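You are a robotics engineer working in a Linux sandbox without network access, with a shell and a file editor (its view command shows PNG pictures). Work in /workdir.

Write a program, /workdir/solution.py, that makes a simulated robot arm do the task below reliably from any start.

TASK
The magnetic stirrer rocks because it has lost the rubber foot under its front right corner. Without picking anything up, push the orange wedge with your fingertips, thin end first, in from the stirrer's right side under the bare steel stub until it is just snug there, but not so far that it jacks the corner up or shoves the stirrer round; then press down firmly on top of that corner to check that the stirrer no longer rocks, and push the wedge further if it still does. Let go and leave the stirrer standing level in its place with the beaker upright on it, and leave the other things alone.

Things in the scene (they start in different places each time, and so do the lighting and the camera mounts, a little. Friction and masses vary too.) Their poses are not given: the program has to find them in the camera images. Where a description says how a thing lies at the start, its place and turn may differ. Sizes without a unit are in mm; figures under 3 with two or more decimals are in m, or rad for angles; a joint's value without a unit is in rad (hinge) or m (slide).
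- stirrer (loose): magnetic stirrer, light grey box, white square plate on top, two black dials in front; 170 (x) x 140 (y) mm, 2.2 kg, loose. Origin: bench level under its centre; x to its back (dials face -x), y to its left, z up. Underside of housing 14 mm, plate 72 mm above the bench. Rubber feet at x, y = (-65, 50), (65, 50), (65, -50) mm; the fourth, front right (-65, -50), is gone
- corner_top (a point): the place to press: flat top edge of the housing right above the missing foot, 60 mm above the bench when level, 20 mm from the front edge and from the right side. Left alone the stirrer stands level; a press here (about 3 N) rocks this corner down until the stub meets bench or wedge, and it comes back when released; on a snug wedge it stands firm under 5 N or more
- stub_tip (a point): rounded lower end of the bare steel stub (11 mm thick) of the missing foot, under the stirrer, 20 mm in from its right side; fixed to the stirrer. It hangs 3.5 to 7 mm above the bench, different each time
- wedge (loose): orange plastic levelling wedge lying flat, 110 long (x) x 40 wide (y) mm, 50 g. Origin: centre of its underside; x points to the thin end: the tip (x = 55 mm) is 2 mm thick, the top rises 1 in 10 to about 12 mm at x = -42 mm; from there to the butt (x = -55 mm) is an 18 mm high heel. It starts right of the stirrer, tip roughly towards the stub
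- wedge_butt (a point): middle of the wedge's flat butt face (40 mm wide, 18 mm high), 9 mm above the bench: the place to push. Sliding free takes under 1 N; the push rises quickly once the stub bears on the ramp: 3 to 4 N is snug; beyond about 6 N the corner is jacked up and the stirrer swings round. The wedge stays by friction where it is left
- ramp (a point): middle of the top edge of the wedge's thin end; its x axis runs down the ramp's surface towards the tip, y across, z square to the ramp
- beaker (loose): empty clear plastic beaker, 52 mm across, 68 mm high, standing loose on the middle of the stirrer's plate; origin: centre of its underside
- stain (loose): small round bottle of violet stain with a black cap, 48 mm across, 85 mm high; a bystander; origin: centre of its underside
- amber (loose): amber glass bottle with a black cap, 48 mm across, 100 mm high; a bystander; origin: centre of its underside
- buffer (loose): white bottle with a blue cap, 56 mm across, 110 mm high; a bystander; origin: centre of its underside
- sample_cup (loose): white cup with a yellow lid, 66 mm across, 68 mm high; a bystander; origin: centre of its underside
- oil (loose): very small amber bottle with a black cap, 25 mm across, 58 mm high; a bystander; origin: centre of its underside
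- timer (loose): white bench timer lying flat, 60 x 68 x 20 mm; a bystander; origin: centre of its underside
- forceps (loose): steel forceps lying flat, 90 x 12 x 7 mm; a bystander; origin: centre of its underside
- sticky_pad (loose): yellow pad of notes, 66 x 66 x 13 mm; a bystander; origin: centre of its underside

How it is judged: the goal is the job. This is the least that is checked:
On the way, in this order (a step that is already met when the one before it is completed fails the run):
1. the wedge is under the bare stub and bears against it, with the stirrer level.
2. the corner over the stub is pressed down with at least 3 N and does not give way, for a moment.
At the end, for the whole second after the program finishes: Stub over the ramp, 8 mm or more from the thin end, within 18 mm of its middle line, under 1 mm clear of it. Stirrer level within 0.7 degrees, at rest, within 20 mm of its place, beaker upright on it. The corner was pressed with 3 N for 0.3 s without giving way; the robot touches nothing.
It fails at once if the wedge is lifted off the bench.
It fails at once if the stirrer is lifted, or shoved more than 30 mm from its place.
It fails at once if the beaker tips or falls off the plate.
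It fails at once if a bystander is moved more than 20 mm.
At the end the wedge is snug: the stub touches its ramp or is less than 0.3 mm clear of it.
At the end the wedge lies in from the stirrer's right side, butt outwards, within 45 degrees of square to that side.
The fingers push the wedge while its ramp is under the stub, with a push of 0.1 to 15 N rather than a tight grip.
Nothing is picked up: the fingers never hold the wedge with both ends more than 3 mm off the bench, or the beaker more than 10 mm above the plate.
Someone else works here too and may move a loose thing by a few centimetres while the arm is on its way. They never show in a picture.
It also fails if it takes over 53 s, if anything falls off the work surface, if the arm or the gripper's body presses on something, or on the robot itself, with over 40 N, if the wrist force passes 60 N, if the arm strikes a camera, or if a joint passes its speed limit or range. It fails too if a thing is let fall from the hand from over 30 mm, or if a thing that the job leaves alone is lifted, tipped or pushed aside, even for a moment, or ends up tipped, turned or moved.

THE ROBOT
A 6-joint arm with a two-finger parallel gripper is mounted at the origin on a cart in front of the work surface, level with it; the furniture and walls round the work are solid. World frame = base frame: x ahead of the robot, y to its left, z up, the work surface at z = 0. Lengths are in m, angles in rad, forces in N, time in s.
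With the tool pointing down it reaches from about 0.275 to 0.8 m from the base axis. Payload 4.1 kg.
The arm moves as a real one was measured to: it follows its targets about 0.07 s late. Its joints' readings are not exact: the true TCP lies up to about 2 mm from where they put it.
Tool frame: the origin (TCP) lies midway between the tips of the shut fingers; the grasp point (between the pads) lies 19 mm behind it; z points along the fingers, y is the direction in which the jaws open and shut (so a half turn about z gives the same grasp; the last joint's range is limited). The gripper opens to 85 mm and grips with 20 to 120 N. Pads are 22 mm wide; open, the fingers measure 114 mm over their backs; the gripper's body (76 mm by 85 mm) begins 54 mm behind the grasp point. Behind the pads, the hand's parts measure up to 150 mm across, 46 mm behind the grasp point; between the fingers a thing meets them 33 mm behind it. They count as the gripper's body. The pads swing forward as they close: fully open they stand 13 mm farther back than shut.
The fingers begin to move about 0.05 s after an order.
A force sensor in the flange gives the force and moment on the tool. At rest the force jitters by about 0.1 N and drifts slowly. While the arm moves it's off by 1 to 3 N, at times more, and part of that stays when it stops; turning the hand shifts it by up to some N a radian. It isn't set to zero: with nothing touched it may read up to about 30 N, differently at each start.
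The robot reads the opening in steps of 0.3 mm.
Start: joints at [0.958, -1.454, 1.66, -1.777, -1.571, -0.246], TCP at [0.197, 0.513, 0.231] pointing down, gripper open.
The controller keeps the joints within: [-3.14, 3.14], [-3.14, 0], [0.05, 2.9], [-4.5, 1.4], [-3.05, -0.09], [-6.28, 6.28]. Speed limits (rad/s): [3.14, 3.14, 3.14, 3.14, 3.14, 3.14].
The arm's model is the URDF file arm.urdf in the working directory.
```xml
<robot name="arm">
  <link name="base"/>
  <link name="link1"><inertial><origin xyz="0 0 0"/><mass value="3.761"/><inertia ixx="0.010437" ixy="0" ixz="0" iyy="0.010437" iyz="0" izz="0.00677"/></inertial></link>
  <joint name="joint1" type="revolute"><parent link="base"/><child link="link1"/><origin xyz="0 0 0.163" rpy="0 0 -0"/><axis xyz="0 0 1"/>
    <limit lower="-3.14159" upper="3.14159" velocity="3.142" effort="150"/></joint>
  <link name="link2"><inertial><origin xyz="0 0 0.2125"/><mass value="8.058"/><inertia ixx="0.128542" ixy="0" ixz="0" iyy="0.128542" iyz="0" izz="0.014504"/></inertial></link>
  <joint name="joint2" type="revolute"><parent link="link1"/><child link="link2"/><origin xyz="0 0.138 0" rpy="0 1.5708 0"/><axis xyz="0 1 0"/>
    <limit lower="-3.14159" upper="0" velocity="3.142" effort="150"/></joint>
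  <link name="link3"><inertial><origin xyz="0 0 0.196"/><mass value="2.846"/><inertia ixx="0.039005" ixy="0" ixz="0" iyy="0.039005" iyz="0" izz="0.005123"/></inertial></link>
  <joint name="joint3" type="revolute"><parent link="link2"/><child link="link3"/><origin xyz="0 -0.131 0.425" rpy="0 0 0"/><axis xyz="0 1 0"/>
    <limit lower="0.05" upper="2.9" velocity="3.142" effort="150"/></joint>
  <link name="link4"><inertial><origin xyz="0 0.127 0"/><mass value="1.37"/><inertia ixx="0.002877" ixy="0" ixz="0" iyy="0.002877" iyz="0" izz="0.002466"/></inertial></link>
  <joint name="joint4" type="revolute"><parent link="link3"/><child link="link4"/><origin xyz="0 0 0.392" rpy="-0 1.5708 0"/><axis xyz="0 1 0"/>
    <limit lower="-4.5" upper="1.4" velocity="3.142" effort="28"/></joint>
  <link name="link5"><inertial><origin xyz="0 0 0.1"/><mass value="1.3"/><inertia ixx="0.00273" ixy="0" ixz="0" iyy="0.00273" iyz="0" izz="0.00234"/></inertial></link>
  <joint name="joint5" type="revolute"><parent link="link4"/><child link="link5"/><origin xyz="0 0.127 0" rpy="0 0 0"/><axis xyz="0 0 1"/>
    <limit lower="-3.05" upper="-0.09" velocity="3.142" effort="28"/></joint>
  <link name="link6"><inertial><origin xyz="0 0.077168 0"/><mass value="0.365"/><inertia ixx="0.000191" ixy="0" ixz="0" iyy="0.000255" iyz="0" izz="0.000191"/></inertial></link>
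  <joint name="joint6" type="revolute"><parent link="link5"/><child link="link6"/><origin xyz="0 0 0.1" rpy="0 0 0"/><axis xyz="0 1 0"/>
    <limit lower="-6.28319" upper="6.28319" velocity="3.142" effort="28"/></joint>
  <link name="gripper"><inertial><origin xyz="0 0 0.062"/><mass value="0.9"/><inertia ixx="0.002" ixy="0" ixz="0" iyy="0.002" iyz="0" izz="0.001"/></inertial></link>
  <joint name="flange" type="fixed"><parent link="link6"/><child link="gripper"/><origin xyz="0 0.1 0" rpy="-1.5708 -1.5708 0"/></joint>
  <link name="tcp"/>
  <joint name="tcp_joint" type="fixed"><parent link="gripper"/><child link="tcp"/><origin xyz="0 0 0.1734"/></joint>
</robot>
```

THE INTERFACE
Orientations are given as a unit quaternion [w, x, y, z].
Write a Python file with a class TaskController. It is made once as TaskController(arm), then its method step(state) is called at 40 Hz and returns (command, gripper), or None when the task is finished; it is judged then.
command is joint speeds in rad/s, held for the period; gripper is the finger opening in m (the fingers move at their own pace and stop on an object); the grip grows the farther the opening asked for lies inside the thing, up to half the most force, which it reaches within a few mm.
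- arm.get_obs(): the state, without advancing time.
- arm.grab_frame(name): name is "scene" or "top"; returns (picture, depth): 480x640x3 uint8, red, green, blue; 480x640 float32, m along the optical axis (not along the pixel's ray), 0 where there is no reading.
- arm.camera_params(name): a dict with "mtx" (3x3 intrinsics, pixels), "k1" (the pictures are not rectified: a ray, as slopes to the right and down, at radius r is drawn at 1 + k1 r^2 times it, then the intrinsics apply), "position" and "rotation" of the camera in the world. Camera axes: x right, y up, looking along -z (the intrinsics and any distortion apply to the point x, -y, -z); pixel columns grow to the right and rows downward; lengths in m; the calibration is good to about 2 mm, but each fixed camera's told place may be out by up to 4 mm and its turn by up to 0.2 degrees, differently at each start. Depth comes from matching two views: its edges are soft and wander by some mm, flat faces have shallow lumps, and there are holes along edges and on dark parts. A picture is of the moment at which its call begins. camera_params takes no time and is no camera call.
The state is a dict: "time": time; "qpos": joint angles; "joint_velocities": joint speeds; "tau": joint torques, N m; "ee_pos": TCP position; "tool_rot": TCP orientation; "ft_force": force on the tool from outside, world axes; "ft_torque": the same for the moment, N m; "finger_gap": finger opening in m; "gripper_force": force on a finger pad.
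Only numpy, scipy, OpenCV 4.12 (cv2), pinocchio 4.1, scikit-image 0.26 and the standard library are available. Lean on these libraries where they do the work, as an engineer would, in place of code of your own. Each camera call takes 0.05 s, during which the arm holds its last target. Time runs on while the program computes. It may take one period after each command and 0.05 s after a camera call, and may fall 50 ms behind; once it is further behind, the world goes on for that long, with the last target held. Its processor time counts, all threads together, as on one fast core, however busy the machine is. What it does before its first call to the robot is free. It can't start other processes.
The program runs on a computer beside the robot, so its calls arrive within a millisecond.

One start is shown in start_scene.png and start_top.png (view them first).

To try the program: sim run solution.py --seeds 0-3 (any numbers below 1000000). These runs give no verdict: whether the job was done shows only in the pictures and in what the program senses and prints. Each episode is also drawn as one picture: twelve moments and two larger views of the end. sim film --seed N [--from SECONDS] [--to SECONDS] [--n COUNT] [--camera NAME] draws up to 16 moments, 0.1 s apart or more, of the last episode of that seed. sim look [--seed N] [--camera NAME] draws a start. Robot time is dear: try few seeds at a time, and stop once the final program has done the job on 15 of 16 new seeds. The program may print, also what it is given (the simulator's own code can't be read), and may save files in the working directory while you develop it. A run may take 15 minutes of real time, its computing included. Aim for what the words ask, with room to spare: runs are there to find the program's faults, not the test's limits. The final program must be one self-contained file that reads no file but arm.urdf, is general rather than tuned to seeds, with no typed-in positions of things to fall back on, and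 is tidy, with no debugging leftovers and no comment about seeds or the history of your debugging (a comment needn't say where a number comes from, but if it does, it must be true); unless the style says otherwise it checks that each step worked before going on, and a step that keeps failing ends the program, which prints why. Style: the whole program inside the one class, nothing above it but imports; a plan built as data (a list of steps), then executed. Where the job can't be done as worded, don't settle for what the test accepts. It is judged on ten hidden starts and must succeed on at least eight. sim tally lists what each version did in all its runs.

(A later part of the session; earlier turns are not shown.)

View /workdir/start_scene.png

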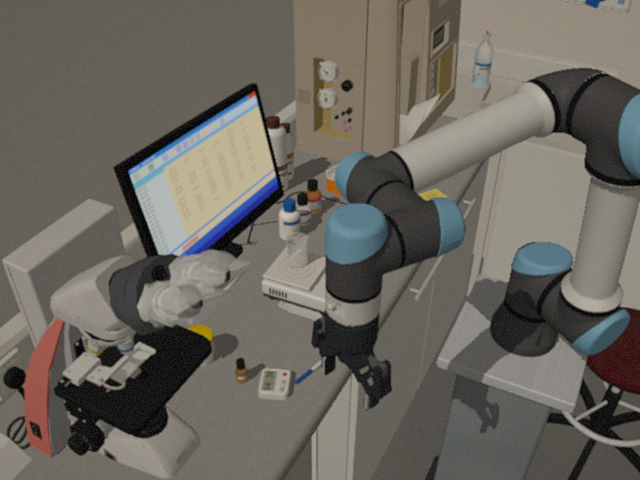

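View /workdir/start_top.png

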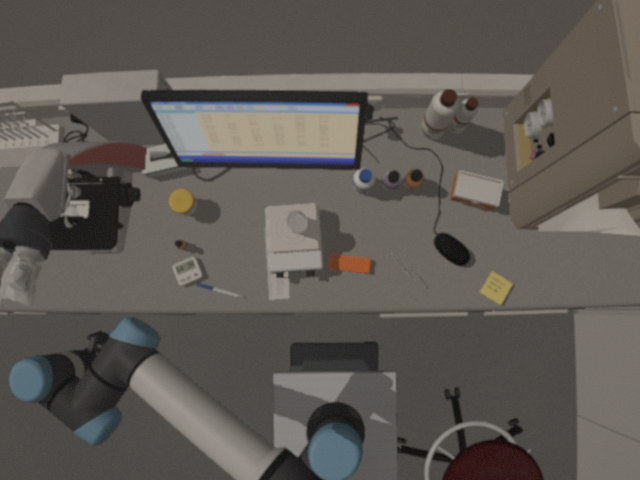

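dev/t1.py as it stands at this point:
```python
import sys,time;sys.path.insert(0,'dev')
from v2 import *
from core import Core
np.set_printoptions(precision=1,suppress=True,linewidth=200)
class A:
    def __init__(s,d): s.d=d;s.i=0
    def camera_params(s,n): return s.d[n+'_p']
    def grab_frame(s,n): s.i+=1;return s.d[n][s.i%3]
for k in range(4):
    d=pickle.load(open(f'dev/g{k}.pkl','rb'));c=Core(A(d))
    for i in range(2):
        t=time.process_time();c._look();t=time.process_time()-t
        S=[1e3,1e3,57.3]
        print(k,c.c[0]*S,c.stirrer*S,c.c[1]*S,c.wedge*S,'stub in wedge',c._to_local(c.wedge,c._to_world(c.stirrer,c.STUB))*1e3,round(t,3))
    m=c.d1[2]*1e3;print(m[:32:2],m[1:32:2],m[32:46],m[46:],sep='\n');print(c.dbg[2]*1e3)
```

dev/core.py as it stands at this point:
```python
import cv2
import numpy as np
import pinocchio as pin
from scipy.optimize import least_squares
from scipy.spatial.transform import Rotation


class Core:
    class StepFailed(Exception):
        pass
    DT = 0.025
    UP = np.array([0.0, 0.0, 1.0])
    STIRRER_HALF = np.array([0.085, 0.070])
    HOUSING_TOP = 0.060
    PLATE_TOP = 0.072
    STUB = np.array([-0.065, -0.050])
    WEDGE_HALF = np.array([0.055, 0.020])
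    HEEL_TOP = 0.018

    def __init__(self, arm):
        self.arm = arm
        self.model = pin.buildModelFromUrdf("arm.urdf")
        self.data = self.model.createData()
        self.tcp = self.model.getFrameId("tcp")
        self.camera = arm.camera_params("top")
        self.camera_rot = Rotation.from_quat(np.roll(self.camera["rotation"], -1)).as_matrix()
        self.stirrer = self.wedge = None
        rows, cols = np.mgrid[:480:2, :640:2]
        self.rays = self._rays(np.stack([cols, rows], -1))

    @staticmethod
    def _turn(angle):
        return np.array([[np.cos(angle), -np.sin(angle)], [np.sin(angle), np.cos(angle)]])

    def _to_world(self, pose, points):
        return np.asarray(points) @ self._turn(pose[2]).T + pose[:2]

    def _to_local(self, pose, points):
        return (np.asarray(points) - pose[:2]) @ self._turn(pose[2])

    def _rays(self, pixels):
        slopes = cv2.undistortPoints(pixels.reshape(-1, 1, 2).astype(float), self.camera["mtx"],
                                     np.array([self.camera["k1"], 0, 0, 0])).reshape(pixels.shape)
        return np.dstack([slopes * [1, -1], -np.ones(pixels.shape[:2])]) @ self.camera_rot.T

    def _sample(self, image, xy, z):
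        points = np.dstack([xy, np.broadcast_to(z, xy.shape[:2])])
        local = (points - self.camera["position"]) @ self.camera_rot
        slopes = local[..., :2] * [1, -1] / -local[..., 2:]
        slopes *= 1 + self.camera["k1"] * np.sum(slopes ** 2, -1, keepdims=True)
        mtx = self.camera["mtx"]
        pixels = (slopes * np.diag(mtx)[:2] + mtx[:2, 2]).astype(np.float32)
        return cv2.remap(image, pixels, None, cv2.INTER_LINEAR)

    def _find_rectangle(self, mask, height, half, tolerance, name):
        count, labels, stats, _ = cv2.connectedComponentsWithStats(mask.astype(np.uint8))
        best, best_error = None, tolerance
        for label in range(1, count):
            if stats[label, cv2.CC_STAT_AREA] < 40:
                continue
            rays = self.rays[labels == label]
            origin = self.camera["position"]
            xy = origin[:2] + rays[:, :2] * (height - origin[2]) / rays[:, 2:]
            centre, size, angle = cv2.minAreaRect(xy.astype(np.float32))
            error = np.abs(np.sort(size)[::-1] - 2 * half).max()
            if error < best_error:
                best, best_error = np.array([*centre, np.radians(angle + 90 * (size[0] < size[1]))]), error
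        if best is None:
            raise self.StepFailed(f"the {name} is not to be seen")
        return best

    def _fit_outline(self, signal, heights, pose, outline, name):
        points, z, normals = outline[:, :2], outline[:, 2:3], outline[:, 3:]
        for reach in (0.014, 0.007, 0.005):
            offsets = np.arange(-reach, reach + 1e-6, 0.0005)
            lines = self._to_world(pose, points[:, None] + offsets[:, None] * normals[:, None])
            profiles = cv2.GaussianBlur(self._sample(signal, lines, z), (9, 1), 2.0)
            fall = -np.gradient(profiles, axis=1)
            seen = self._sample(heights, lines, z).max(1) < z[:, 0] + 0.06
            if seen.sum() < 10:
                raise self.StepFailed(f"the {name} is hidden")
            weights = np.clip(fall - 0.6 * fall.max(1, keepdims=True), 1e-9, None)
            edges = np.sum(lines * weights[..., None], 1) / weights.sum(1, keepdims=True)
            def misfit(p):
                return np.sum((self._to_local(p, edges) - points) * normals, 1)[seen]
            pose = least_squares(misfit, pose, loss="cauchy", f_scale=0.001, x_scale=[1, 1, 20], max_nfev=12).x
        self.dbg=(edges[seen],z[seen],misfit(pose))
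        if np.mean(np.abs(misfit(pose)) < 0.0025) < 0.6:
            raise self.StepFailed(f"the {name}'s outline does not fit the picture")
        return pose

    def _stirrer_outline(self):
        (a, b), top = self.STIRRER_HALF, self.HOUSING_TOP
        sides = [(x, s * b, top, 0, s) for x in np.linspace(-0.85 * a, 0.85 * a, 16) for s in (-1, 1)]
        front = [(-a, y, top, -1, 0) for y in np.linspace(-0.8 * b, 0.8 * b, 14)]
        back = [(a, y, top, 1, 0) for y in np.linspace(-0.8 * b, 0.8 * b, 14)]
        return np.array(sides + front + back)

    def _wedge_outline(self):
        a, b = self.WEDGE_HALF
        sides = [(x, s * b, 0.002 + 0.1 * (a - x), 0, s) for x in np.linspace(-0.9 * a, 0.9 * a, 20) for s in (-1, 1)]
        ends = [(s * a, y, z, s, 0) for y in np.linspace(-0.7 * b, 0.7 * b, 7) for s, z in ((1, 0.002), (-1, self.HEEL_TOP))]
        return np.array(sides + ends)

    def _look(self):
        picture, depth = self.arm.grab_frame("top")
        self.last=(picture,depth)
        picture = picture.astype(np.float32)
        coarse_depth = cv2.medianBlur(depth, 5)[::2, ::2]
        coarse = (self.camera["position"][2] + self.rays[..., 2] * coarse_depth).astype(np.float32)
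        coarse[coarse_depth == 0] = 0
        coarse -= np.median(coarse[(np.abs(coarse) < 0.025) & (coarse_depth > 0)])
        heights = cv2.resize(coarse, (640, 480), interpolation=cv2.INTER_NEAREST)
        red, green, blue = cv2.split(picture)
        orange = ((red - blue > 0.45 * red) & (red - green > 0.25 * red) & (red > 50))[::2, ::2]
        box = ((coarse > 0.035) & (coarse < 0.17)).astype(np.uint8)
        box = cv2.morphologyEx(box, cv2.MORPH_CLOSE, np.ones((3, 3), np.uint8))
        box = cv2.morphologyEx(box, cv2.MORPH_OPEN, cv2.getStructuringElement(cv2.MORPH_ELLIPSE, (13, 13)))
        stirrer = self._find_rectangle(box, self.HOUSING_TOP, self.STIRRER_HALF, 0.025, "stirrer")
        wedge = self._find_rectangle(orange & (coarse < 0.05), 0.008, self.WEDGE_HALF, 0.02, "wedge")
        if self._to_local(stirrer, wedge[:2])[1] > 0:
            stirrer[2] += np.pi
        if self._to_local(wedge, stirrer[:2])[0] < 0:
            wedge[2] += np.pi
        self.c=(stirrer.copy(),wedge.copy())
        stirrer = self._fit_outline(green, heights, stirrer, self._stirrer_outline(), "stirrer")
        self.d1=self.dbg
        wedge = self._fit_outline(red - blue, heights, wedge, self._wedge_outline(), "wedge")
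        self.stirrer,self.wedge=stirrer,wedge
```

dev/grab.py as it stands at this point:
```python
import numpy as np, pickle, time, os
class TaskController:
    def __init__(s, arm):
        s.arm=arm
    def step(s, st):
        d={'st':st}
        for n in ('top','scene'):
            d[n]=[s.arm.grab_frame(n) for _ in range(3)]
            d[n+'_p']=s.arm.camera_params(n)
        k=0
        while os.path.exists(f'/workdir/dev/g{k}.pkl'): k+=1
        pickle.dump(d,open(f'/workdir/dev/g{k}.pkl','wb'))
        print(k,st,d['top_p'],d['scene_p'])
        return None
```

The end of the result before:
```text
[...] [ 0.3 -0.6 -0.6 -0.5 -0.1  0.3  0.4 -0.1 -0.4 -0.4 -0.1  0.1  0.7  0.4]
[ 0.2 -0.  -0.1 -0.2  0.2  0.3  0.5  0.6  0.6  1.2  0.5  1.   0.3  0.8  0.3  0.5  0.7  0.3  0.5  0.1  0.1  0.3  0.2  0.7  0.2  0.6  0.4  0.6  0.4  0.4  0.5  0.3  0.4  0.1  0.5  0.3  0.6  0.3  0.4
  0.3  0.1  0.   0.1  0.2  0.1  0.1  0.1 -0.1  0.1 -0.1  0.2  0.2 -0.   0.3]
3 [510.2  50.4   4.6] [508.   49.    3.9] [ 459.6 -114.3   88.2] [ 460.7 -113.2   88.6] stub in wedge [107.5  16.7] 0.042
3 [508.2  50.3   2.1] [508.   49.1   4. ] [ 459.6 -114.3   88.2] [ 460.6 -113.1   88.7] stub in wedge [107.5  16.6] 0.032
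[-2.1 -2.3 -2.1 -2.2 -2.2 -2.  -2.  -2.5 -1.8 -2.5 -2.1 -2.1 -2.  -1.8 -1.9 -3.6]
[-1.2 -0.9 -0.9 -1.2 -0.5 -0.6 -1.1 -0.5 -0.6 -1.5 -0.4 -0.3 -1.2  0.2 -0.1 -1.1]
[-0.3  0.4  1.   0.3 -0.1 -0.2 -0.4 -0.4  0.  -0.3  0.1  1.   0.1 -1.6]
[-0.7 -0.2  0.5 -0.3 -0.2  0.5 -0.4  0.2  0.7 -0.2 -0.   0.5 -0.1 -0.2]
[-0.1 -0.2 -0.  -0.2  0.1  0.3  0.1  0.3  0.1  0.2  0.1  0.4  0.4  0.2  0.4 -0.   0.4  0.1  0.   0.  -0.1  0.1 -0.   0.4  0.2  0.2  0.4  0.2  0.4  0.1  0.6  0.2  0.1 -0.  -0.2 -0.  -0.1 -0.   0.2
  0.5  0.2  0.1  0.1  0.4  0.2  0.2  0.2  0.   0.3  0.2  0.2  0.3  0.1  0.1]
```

```bash
cd /workdir; python3 - <<'E'
s=open('dev/core.py').read()
s=s.replace("(0.014, 0.007, 0.005)","(0.008, 0.005)").replace("(a, b), top = self.STIRRER_HALF, self.HOUSING_TOP","(a, b), top = self.STIRRER_HALF - [0, 0.0015], self.HOUSING_TOP")
open('dev/core.py','w').write(s)
E
python3 dev/t1.py | grep stub
cat > dev/exp1.py <<'E'
import sys,pickle,os;sys.path.insert(0,'/workdir/dev')
from core import *
np.set_printoptions(precision=1,suppress=True,linewidth=200)
class TaskController(Core):
    LEAN=np.radians(15)
    def __init__(s,arm):
        super().__init__(arm);s.q=None;s.log=[];s.frames=[];s.tag='';s.run=s._run();s.gap=.085
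    def step(s,st):
        s.state=st
        if s.q is None:
            s.q=st['qpos'].copy();pin.framesForwardKinematics(s.model,s.data,s.q);M=s.data.oMf[s.tcp]
            s.pos,s.rot=M.translation.copy(),M.rotation.copy()
        s.log.append((s.tag,st,s.pos.copy(),s.q.copy()))
        try: r=next(s.run,None)
        except s.StepFailed as e: print('FAIL',e);r=None
        if r is None:
            n='/workdir/dev/e_%d.pkl'%int(s.camera['position'][2]*1e5);print(n)
            pickle.dump((s.log,s.frames,s.camera),open(n,'wb'))
        return r
    def go(s,pos,rot):
        q=s.q.copy()
        for _ in range(3):
            J=pin.computeFrameJacobian(s.model,s.data,q,s.tcp,pin.LOCAL_WORLD_ALIGNED)
            pin.framesForwardKinematics(s.model,s.data,q);M=s.data.oMf[s.tcp]
            q+=np.linalg.solve(J,np.r_[pos-M.translation,pin.log3(rot@M.rotation.T)])
        v=(q-s.q)/s.DT;s.q=q;s.pos=pos;s.rot=rot
        return v,s.gap
    def move(s,pos,rot=None,speed=.2):
        rot=s.rot if rot is None else rot
        p0,r0=s.pos,s.rot;w=pin.log3(rot@r0.T);d=np.linalg.norm(pos-p0)
        n=int(max(d/speed,np.linalg.norm(w)/.8,2.5*d**.5,.25)/s.DT)
        for i in range(1,n+1):
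            u=i/n;u=u**3*(10-15*u+6*u*u)
            yield s.go(p0+u*(pos-p0),pin.exp3(u*w)@r0)
    def wait(s,t):
        for _ in range(round(t/s.DT)): yield np.zeros(6),s.gap
    def hand(s,yaw,lean): return Rotation.from_euler('ZYX',[yaw,-lean,np.pi]).as_matrix()
    def look(s):
        try: s._look()
        except s.StepFailed as e: print('look',e)
        s.frames.append((s.tag,s.state['time'],s.last,s.arm.grab_frame('scene')[0]))
        S=[1e3,1e3,57.3]
        print(s.tag,round(s.state['time'],2),s.stirrer*S,s.wedge*S,'stub',s.stub()*1e3,'tcp',s._to_local(s.wedge,s.state['ee_pos'][:2])*1e3,s.state['finger_gap'])
    def stub(s): return s._to_local(s.wedge,s._to_world(s.stirrer,s.STUB))
    def at(s,x,z): return np.r_[s._to_world(s.wedge,[x,0]),z]
    def force(s):
        F=[]
        for c in s.wait(.15): yield c
        for c in s.wait(.15): F.append(s.state['ft_force']);yield c
        return np.mean(F,0)
    def _run(s):
        s.tag='start';s.look();s.gap=.066
        yield from s.move(s.at(-.042,.2),s.hand(s.wedge[2],s.LEAN),.3)
        s.tag='high';s.look()
        yield from s.move(s.at(-.042,.04),s.hand(s.wedge[2],s.LEAN))
        s.tag='low';yield from s.wait(.2);s.look()
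        yield from s.move(s.at(-.042,.04),s.hand(s.wedge[2],s.LEAN))
        yield from s.move(s.at(-.042,.0055),speed=.05)
        s.tag='down';s.look()
        for g in np.linspace(.066,.041,30):
            s.gap=g;yield from s.wait(.025)
        yield from s.wait(.3);s.tag='closed';s.look()
        for i in range(2):
            st=s.stub();a=np.arctan2(st[1],st[0]+.042)
            yield from s.move(s.pos,pin.exp3(a*s.UP)@s.rot);yield from s.wait(.4)
            s.tag='turned';s.look()
        off=s.pos-s.at(-.042,s.pos[2])
        s.gap=.06;yield from s.wait(.4)
        yield from s.move(s.pos+[0,0,.03]);s.gap=.016
        yield from s.move(s.at(-.078,.035)+off,s.hand(s.wedge[2],s.LEAN));yield from s.wait(.3)
        yield from s.move(s.at(-.078,.0075)+off,speed=.05)
        s.tag='behind';s.look()
        d=np.r_[np.cos(s.wedge[2]),np.sin(s.wedge[2]),0]
        f0=yield from s.force()
        s.tag='fast';yield from s.move(s.pos+d*(s.stub()[0]-.055+.012),speed=.03)
        yield from s.wait(.5);s.look()
        f0=yield from s.force()
        s.tag='slow'
        for i in range(600):
            yield s.go(s.pos+d*.005*s.DT,s.rot)
            if (f0-s.state['ft_force'])@d>5: break
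        s.tag='hold';yield from s.wait(1);s.look()
        s.tag='back';yield from s.move(s.pos-d*.004);yield from s.wait(.6)
        yield from s.move(s.pos-d*.01+[0,0,.09]);s.gap=0;s.look()
        c=np.r_[s._to_world(s.stirrer,s.STUB),.06]
        s.tag='over';yield from s.move(c+[0,0,.035],s.hand(s.stirrer[2]+np.radians(50),0))
        yield from s.move(c+[0,0,.006]);yield from s.wait(.3)
        f0=yield from s.force();s.tag='press'
        for i in range(300):
            yield s.go(s.pos-s.UP*.002*s.DT,s.rot)
            if (s.state['ft_force']-f0)[2]>8: break
        s.tag='phold';yield from s.wait(1)
        s.tag='up'
        for i in range(40): yield s.go(s.pos+s.UP*.002*s.DT,s.rot)
        yield from s.move(c+[0,0,.1]);yield from s.wait(.3)
E
sim run dev/exp1.py --seeds 0-2
```

```text
0 [511.1 236.9  14.5] [512.4 237.6  13.9] [479.4  85.9 105. ] [479.7  86.6 104.9] stub in wedge [88.7 -4.5] 0.043
0 [509.9 237.8  14.5] [512.3 237.7  13.8] [479.4  85.9 105. ] [479.7  86.6 104.8] stub in wedge [88.9 -4.3] 0.037
1 [496.7 138.1  10.6] [498.3 136.4   9.6] [456.8 -23.2 105.2] [457.  -22.7 105. ] stub in wedge [ 99.4 -11.6] 0.035
1 [497.3 137.2  10.7] [498.2 136.4   9.6] [456.8 -23.2 105.2] [457.  -22.7 105. ] stub in wedge [ 99.3 -11.7] 0.026
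2 [526.3 188.7   0.8] [527.7 188.    2.7] [481.7  38.7  94.1] [482.2  39.9  93.9] stub in wedge [96.  10.5] 0.029
2 [523.7 188.8   0.8] [527.7 188.    2.6] [481.7  38.7  94.1] [482.3  39.9  93.9] stub in wedge [96.1 10.7] 0.03
3 [510.2  50.4   4.6] [507.9  50.4   4. ] [ 459.6 -114.3   88.2] [ 460.7 -113.2   88.6] stub in wedge [108.8  16.9] 0.031
3 [508.2  50.3   2.1] [507.9  50.5   4. ] [ 459.6 -114.3   88.2] [ 460.7 -113.1   88.7] stub in wedge [108.9  16.7] 0.029
seed 0: ran (40.5 s)
  peaks (forces smoothed over 0.04 s; joint_speed as a share of its limit): {'wrist_N': 11.36, 'joint_speed': 0.64}
  printed:
    start 0.0 [527.7 188.1   2.6] [482.2  39.9  93.9] stub [96.2 10.7] tcp [491.8 252.2] 0.08544900000000001
    high 2.05 [527.7 188.1   2.7] [482.2  39.7  93.8] stub [96.2 10.8] tcp [-41.7  -0. ] 0.066043
    low 3.35 [527.7 188.    2.7] [482.2  40.   93.8] stub [96.  10.9] tcp [-42.2   0.1] 0.066043
    down 4.38 [527.7 188.    2.7] [482.2  40.1  93.8] stub [95.8 10.8] tcp [-42.1   0.1] 0.066043
    closed 5.53 [527.7 188.    2.7] [484.1  40.5  96.3] stub [96.   8.5] tcp [-42.2   3.8] 0.041003000000000005
    turned 6.28 [864.5 823.8   1.1] [484.1  40.4  96.2] stub [ 694.  -393.1] tcp [-42.2   3.6] 0.041003000000000005
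    look the wedge is not to be seen
    turned 7.38 [864.5 823.8   1.1] [484.1  40.4  96.2] stub [ 694.  -393.1] tcp [-42.2   3.6] 0.041003000000000005
    behind 9.72 [527.7 188.    2.7] [501.8  38.8  72.1] stub [80.3 64.5] tcp [-76.7 -11.1] 0.015963
    fast 11.85 [527.7 187.9   2.7] [499.6  63.9  83.2] stub [66.4 42.6] tcp [-65.6  -8.6] 0.015963
    look the wedge is not to be seen
    hold 28.25 [527.7 187.9   2.7] [499.6  63.9  83.2] stub [66.4 42.6] tcp [  8. -23.] 0.015963
    look the wedge is not to be seen
    back 29.95 [527.7 187.9   2.7] [499.6  63.9  83.2] stub [66.4 42.6] tcp [ -5.7 -20.6] 0.015963
    /workdir/dev/e_137255.pkl
seed 1: ran (30.57 s)
  peaks (forces smoothed over 0.04 s; joint_speed as a share of its limit): {'wrist_N': 11.0, 'joint_speed': 0.68}
  printed:
    start 0.0 [512.3 237.8  13.8] [479.6  86.6 104.8] stub [88.9 -4.4] tcp [484.9 163.8] 0.08544900000000001
    high 1.95 [512.3 237.7  13.9] [479.9  85.5 104.8] stub [89.8 -4.4] tcp [-40.7  -0. ] 0.066043
    low 3.25 [512.3 237.6  13.9] [480.   85.6 104.8] stub [89.8 -4.4] tcp [-42.    0.2] 0.066043
    down 4.28 [512.3 237.7  13.9] [480.   85.6 105. ] stub [89.8 -4.5] tcp [-42.    0.3] 0.066043
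    closed 5.42 [512.4 237.6  13.9] [479.9  85.7 104.8] stub [89.6 -4.4] tcp [-42.1  -0. ] 0.041003000000000005
    turned 6.17 [512.3 237.8  13.8] [479.8  85.7 104.7] stub [89.9 -4.2] tcp [-42.1  -0.2] 0.041003000000000005
    turned 6.92 [512.3 237.7  13.9] [479.9  86.  103.8] stub [89.5 -2.8] tcp [-42.4  -0.7] 0.041003000000000005
    behind 9.15 [512.3 237.7  13.9] [479.6  86.4 103.5] stub [88.9 -2.4] tcp [-78.8  -1.2] 0.015963
    fast 11.57 [512.4 237.8  13.9] [475.5 105.  103.4] stub [70.1 -2.1] tcp [-51.9  -1.1] 0.015963
    look the wedge is not to be seen
    hold 19.12 [512.4 237.8  13.9] [475.5 105.  103.4] stub [70.1 -2.1] tcp [-21.7  -1.2] 0.015963
    look the wedge is not to be seen
    back 20.82 [512.4 237.8  13.9] [475.5 105.  103.4] stub [70.1 -2.1] tcp [-35.2  -1.4] 0.015963
    /workdir/dev/e_136965.pkl
seed 2: ran (34.43 s)
  peaks (forces smoothed over 0.04 s; joint_speed as a share of its limit): {'wrist_N': 9.03, 'joint_speed': 0.66}
  printed:
    start 0.0 [507.8  50.4   4. ] [ 460.7 -113.1   88.6] stub [108.8  16.7] tcp [620.1 278.3] 0.08544900000000001
    high 2.48 [507.9  50.4   4. ] [ 460.6 -113.2   88.6] stub [108.8  16.8] tcp [-41.8   0.1] 0.066043
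    low 3.77 [507.9  50.4   4. ] [ 460.6 -113.1   88.5] stub [108.7  16.9] tcp [-42.1  -0.1] 0.066043
    down 4.8 [507.9  50.5   4.1] [ 460.6 -113.    88.7] stub [108.6  16.6] tcp [-42.1   0.2] 0.066043
    closed 5.95 [507.9  50.5   4. ] [ 462.8 -112.9   91.3] stub [109.3  13.9] tcp [-42.1   4.2] 0.041003000000000005
    turned 6.7 [507.9  50.4   4. ] [ 462.7 -112.7   91.3] stub [109.   13.8] tcp [-42.3   4.1] 0.041003000000000005
    turned 7.45 [507.9  50.5   4. ] [ 459.7 -112.7   95.5] stub [109.5   2.7] tcp [-42.2   4.2] 0.041003000000000005
    behind 9.68 [507.9  50.5   4. ] [ 459.6 -112.9   95.2] stub [109.7   3.1] tcp [-77.9   3.8] 0.015963
    fast 12.78 [507.9  50.4   4.1] [457.2 -81.3  95.1] stub [77.8  3.9] tcp [-43.1   4.1] 0.015963
    look the wedge is not to be seen
    hold 23.02 [507.9  50.4   4.1] [457.2 -81.3  95.1] stub [77.8  3.9] tcp [0.8 4.2] 0.015963
    look the wedge is not to be seen
    back 24.73 [507.9  50.4   4.1] [457.2 -81.3  95.1] stub [77.8  3.9] tcp [-12.9   4. ] 0.015963
    /workdir/dev/e_139629.pkl
seed 0 drawn, picture: /workdir/pics/film_7_0.png
seed 1 drawn, picture: /workdir/pics/film_7_1.png
seed 2 drawn, picture: /workdir/pics/film_7_2.png
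3 run
```

```bash
cd /workdir; cat > dev/plot.py <<'E'
import numpy as np,cv2
def plot(series,w=1500,h=330,title='',marks=()):
    im=np.full((h,w,3),255,'u1');xs=np.concatenate([s[0] for s in series]);ys=np.concatenate([s[1] for s in series])
    x0,x1,y0,y1=xs.min(),xs.max(),ys.min(),ys.max()
    X=lambda x:(50+(x-x0)/(x1-x0+1e-12)*(w-60));Y=lambda y:(h-20-(y-y0)/(y1-y0+1e-12)*(h-40))
    def ticks(a,b,n):
        s=10**np.floor(np.log10((b-a)/n+1e-12));s*=[m for m in(1,2,5,10) if (b-a)/(s*m)<=n*1.01][0];return np.arange(np.ceil(a/s)*s,b,s)
    for t in ticks(x0,x1,25): cv2.line(im,(int(X(t)),0),(int(X(t)),h),(225,)*3);cv2.putText(im,'%g'%round(t,4),(int(X(t))-8,h-4),0,.4,(0,0,0))
    for t in ticks(y0,y1,12): cv2.line(im,(0,int(Y(t))),(w,int(Y(t))),(225,)*3);cv2.putText(im,'%g'%round(t,4),(2,int(Y(t))),0,.4,(0,0,0))
    for (x,y),c in zip(series,[(0,0,220),(0,160,0),(220,0,0),(0,0,0),(200,0,200),(0,150,200)]*4): cv2.polylines(im,[np.c_[X(x),Y(y)].astype('i4')],False,c,1,cv2.LINE_AA)
    for x,n in marks: cv2.putText(im,n,(int(X(x)),28),0,.4,(0,0,0));cv2.line(im,(int(X(x)),20),(int(X(x)),h),(150,)*3)
    cv2.putText(im,title,(60,12),0,.5,(0,0,0));return im
E
cat > dev/p1.py <<'E'
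import sys,pickle;sys.path.insert(0,'dev')
from plot import *
ims=[];im2=[];fr=[]
for n in ('136965','139629'):
    log,frames,cam=pickle.load(open(f'dev/e_{n}.pkl','rb'))
    tag=np.array([l[0] for l in log]);t=np.array([l[1]['time'] for l in log]);F=np.array([l[1]['ft_force'] for l in log]);F-=F[0]
    P=np.array([l[1]['ee_pos'] for l in log]);C=np.array([l[2] for l in log])
    print(np.abs(P-C)[np.r_[tag[1:]!=tag[:-1],True]].round(5)*1e3)
    mk=[(t[i],tag[i]) for i in range(1,len(t)) if tag[i]!=tag[i-1]]
    ims.append(plot([(t,F[:,i]) for i in range(3)],marks=mk,h=450))
    m=np.isin(tag,['slow','hold']);im2.append(plot([(P[m,1]*1e3,F[m,i]-F[m,i][0]) for i in range(3)],title='push',w=1500))
    m=np.isin(tag,['press','phold','up'])&(P[:,2]<.067);im2.append(plot([(P[m,2]*1e3,F[m,2]-F[m,2][0]),(C[m,2]*1e3,F[m,2]-F[m,2][0])],title='press',w=1500))
    for i in (2,4,7,8,9,10): fr.append(cv2.resize(frames[i][2][0][170:330,220:420,::-1],None,fx=2,fy=2,interpolation=cv2.INTER_CUBIC))
cv2.imwrite('dev/a.png',np.vstack(ims));cv2.imwrite('dev/b.png',np.vstack(im2));cv2.imwrite('dev/c.png',np.vstack([np.hstack(fr[i:i+3]) for i in range(0,12,3)]))
E
python3 dev/p1.py
```

View /workdir/dev/a.png

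View /workdir/dev/b.png

View /workdir/dev/c.png

View /workdir/pics/film_7_2.png

```text
[[0.   0.   0.  ]
 [0.19 0.21 0.07]
 [0.22 0.05 0.53]
 [0.14 0.03 0.36]
 [0.01 0.   0.  ]
 [0.01 0.   0.  ]
 [0.15 0.04 0.54]
 [0.   0.   0.  ]
 [0.   0.01 0.  ]
 [0.25 0.81 0.03]
 [0.17 0.46 0.03]
 [0.26 0.03 0.62]
 [0.01 0.   0.  ]
 [0.09 0.06 0.42]
 [0.11 0.06 0.38]
 [0.01 0.   0.  ]]
[[0.   0.   0.  ]
 [0.1  0.15 0.06]
 [0.18 0.11 0.55]
 [0.11 0.07 0.36]
 [0.01 0.01 0.  ]
 [0.01 0.01 0.01]
 [0.12 0.08 0.54]
 [0.   0.02 0.  ]
 [0.01 0.03 0.01]
 [0.1  0.79 0.05]
 [0.06 0.46 0.04]
 [0.25 0.07 0.64]
 [0.01 0.   0.01]
 [0.08 0.09 0.33]
 [0.11 0.11 0.3 ]
 [0.01 0.01 0.01]]
```

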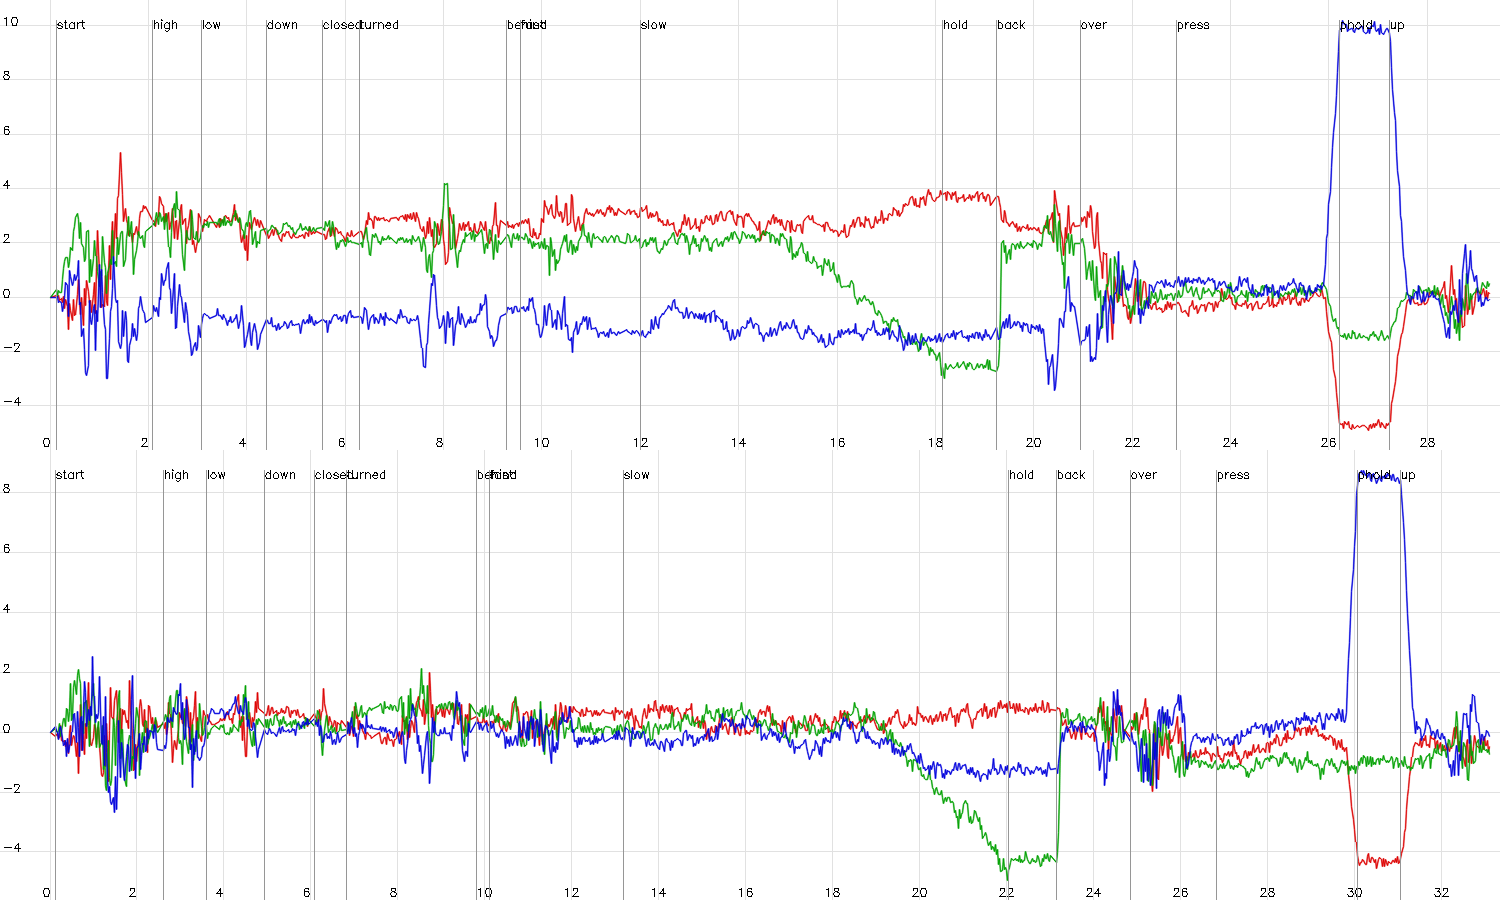

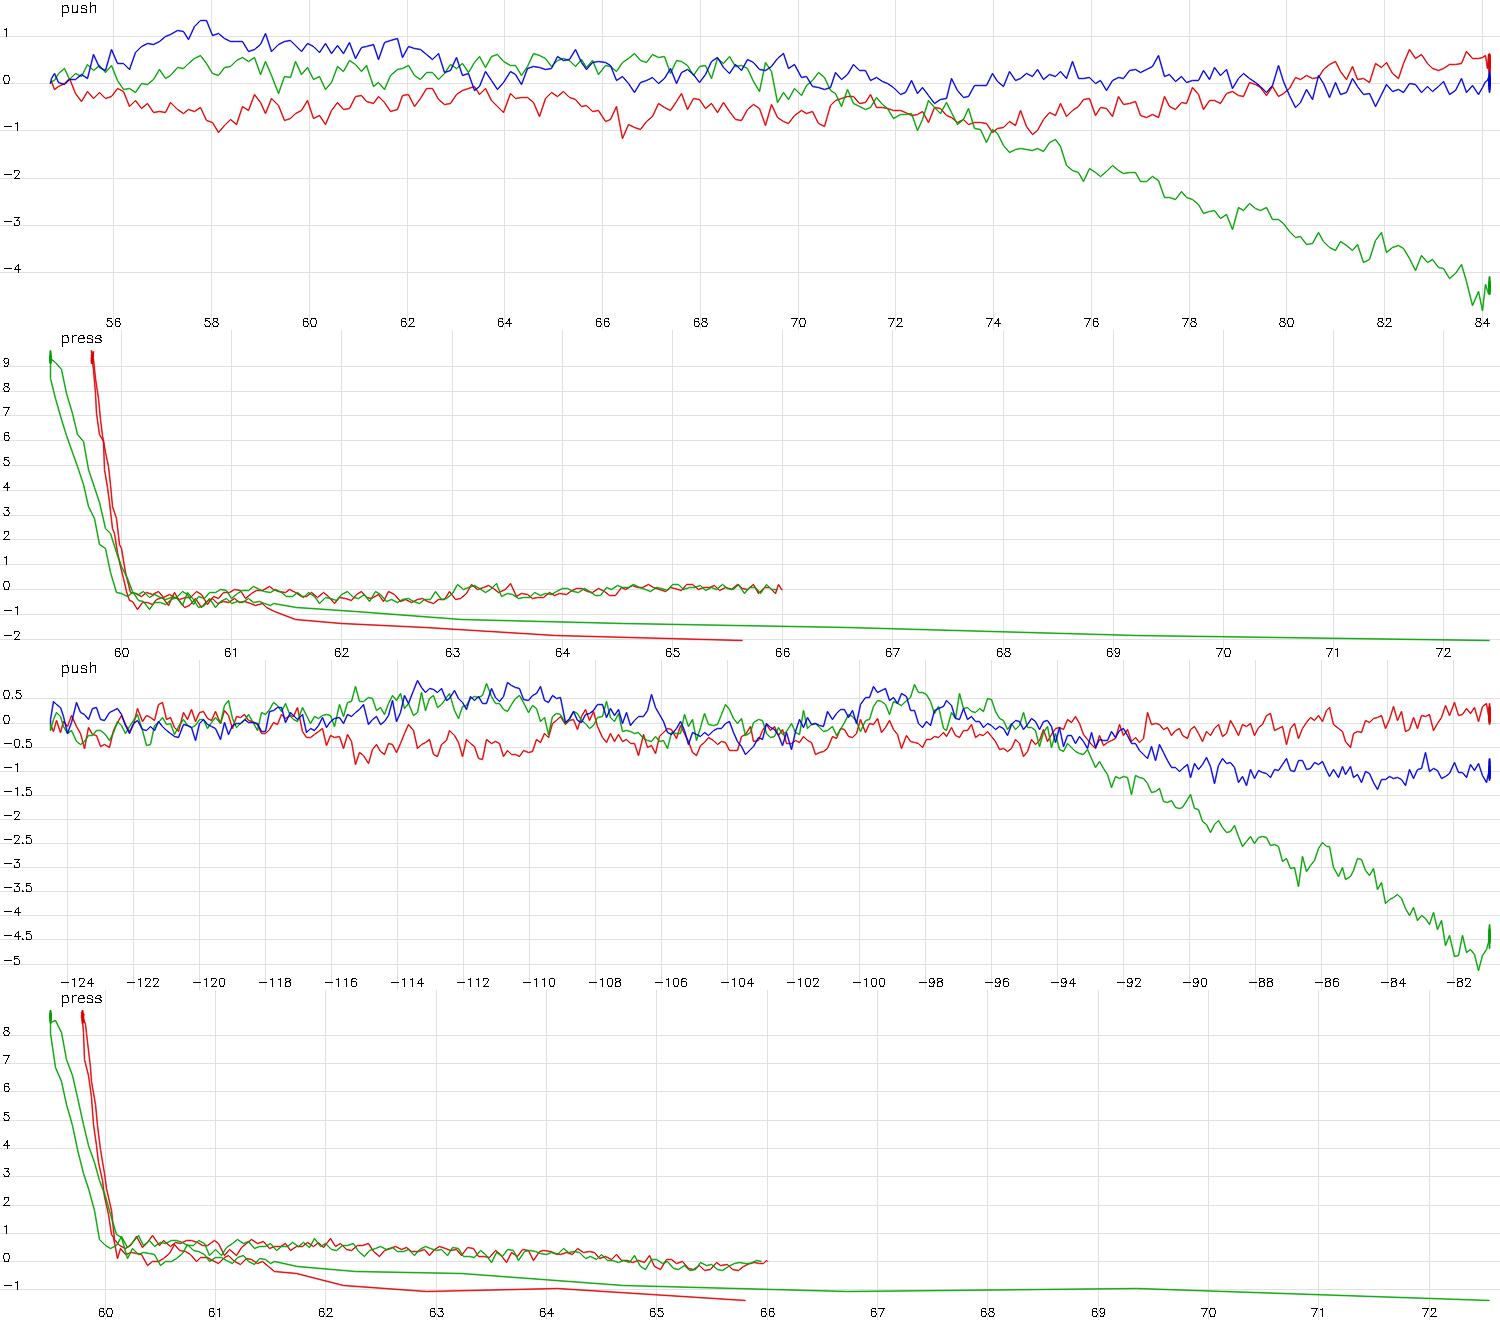

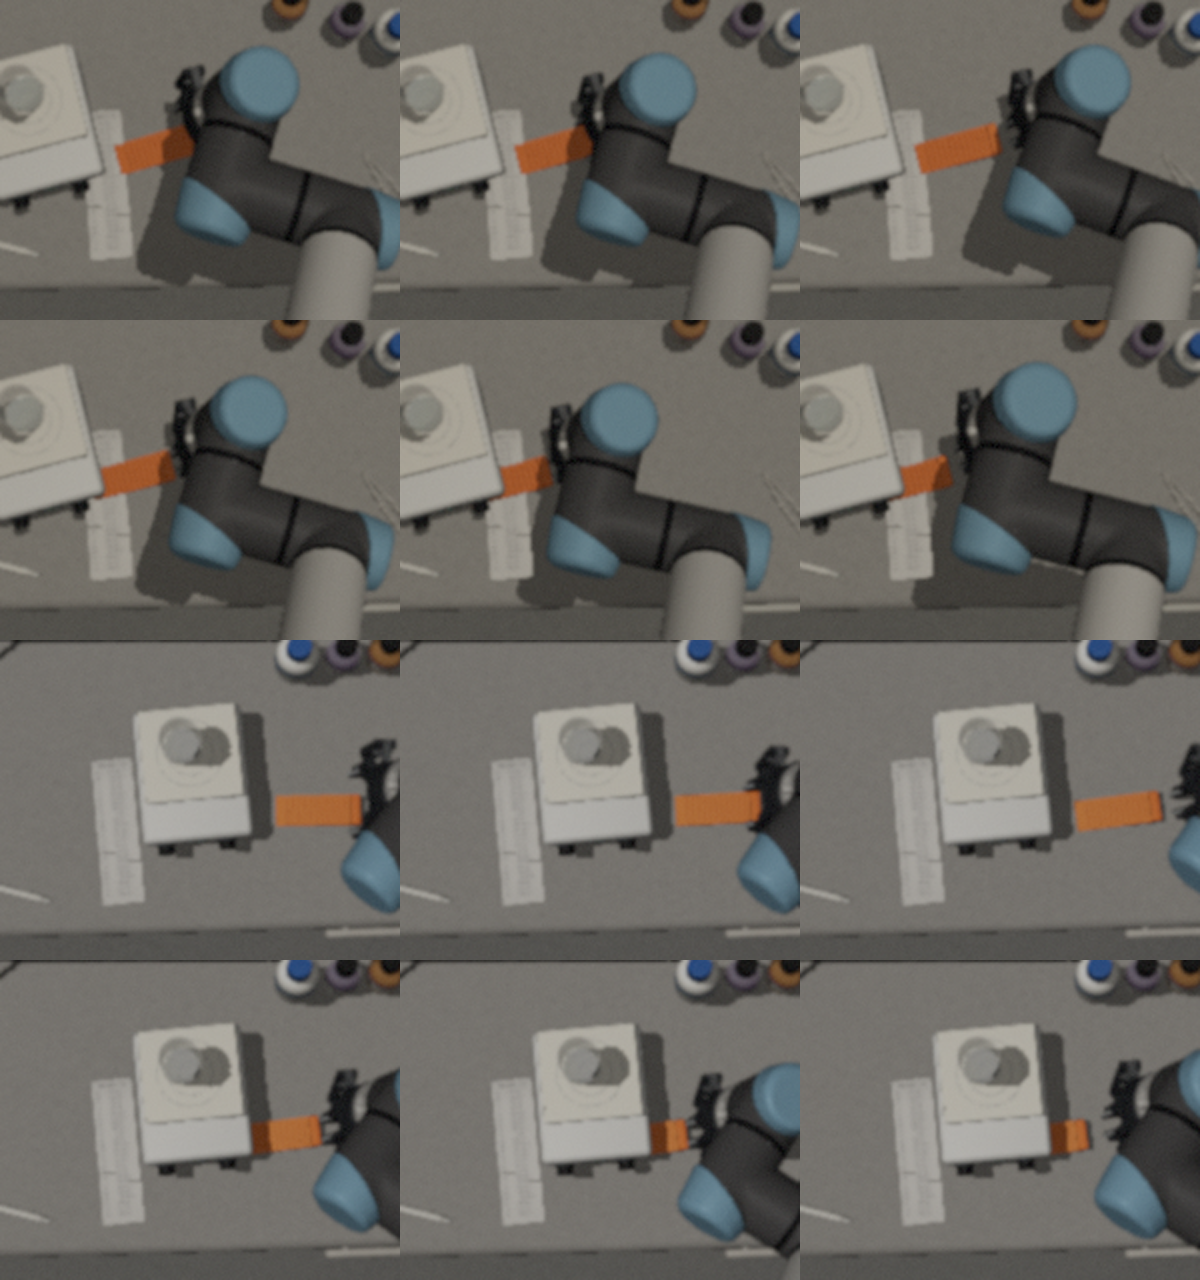

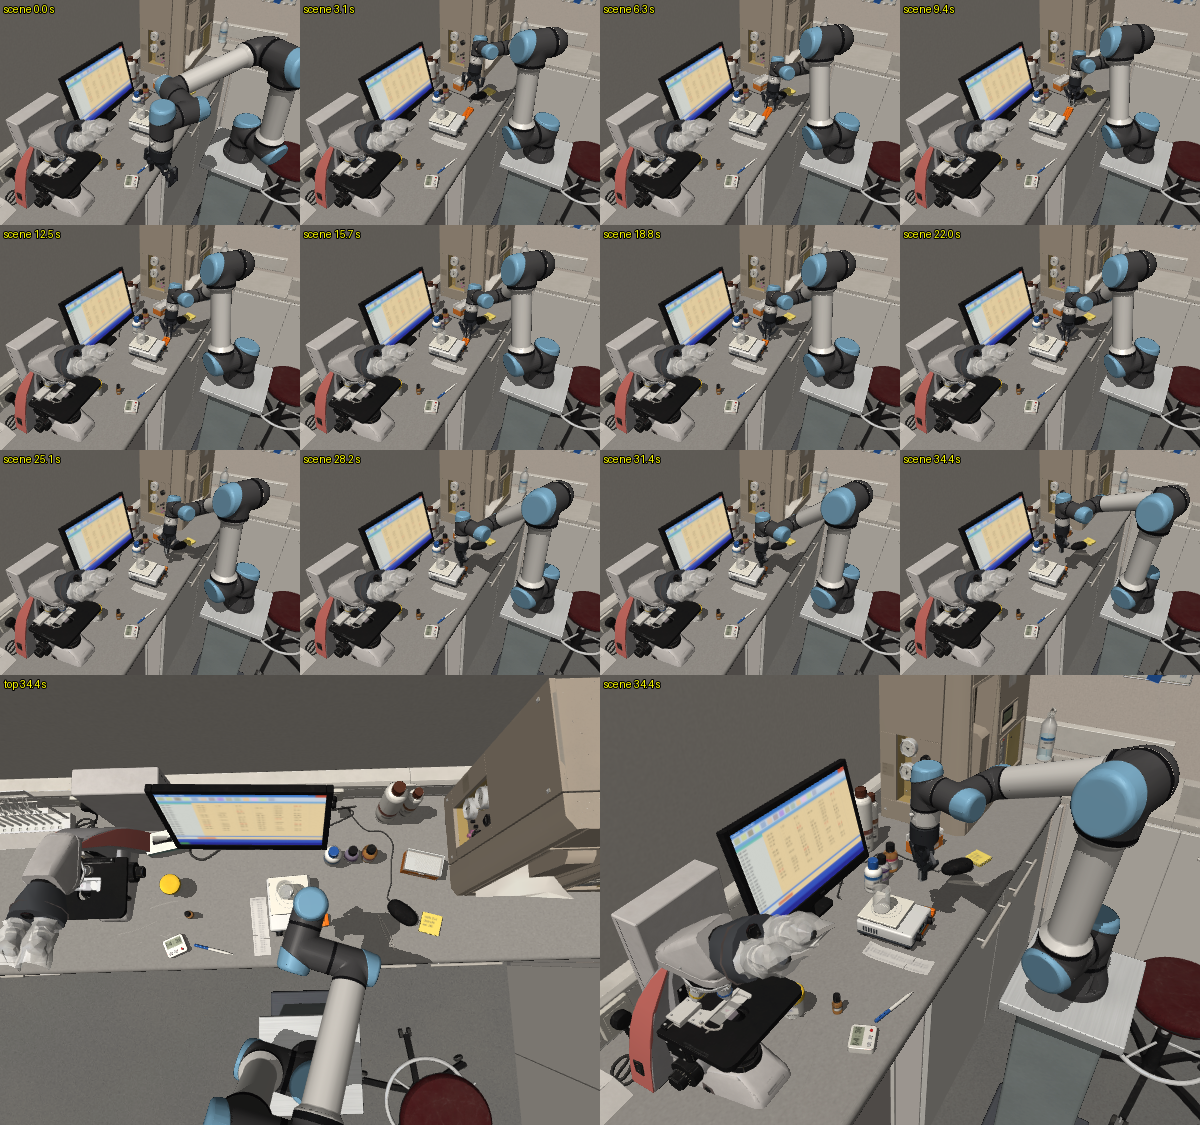

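```bash
cd /workdir; for s in 4 5 6 7 8 9 10 11 12 13 14 15; do sim look --seed $s --camera top; done > dev/looks.txt; python3 - <<'E'
import cv2,numpy as np
f=[l.split()[-1] for l in open('/workdir/dev/looks.txt')]
im=[cv2.imread(x) for x in f];print(im[0].shape)
im=[cv2.resize(i[140:330,190:490],None,fx=1.8,fy=1.8,interpolation=cv2.INTER_CUBIC) for i in im]
cv2.imwrite('/workdir/dev/a.png',np.vstack([np.hstack(im[i:i+3]) for i in range(0,12,3)]))
E
```

View /workdir/dev/a.png

```text
(480, 640, 3)
```

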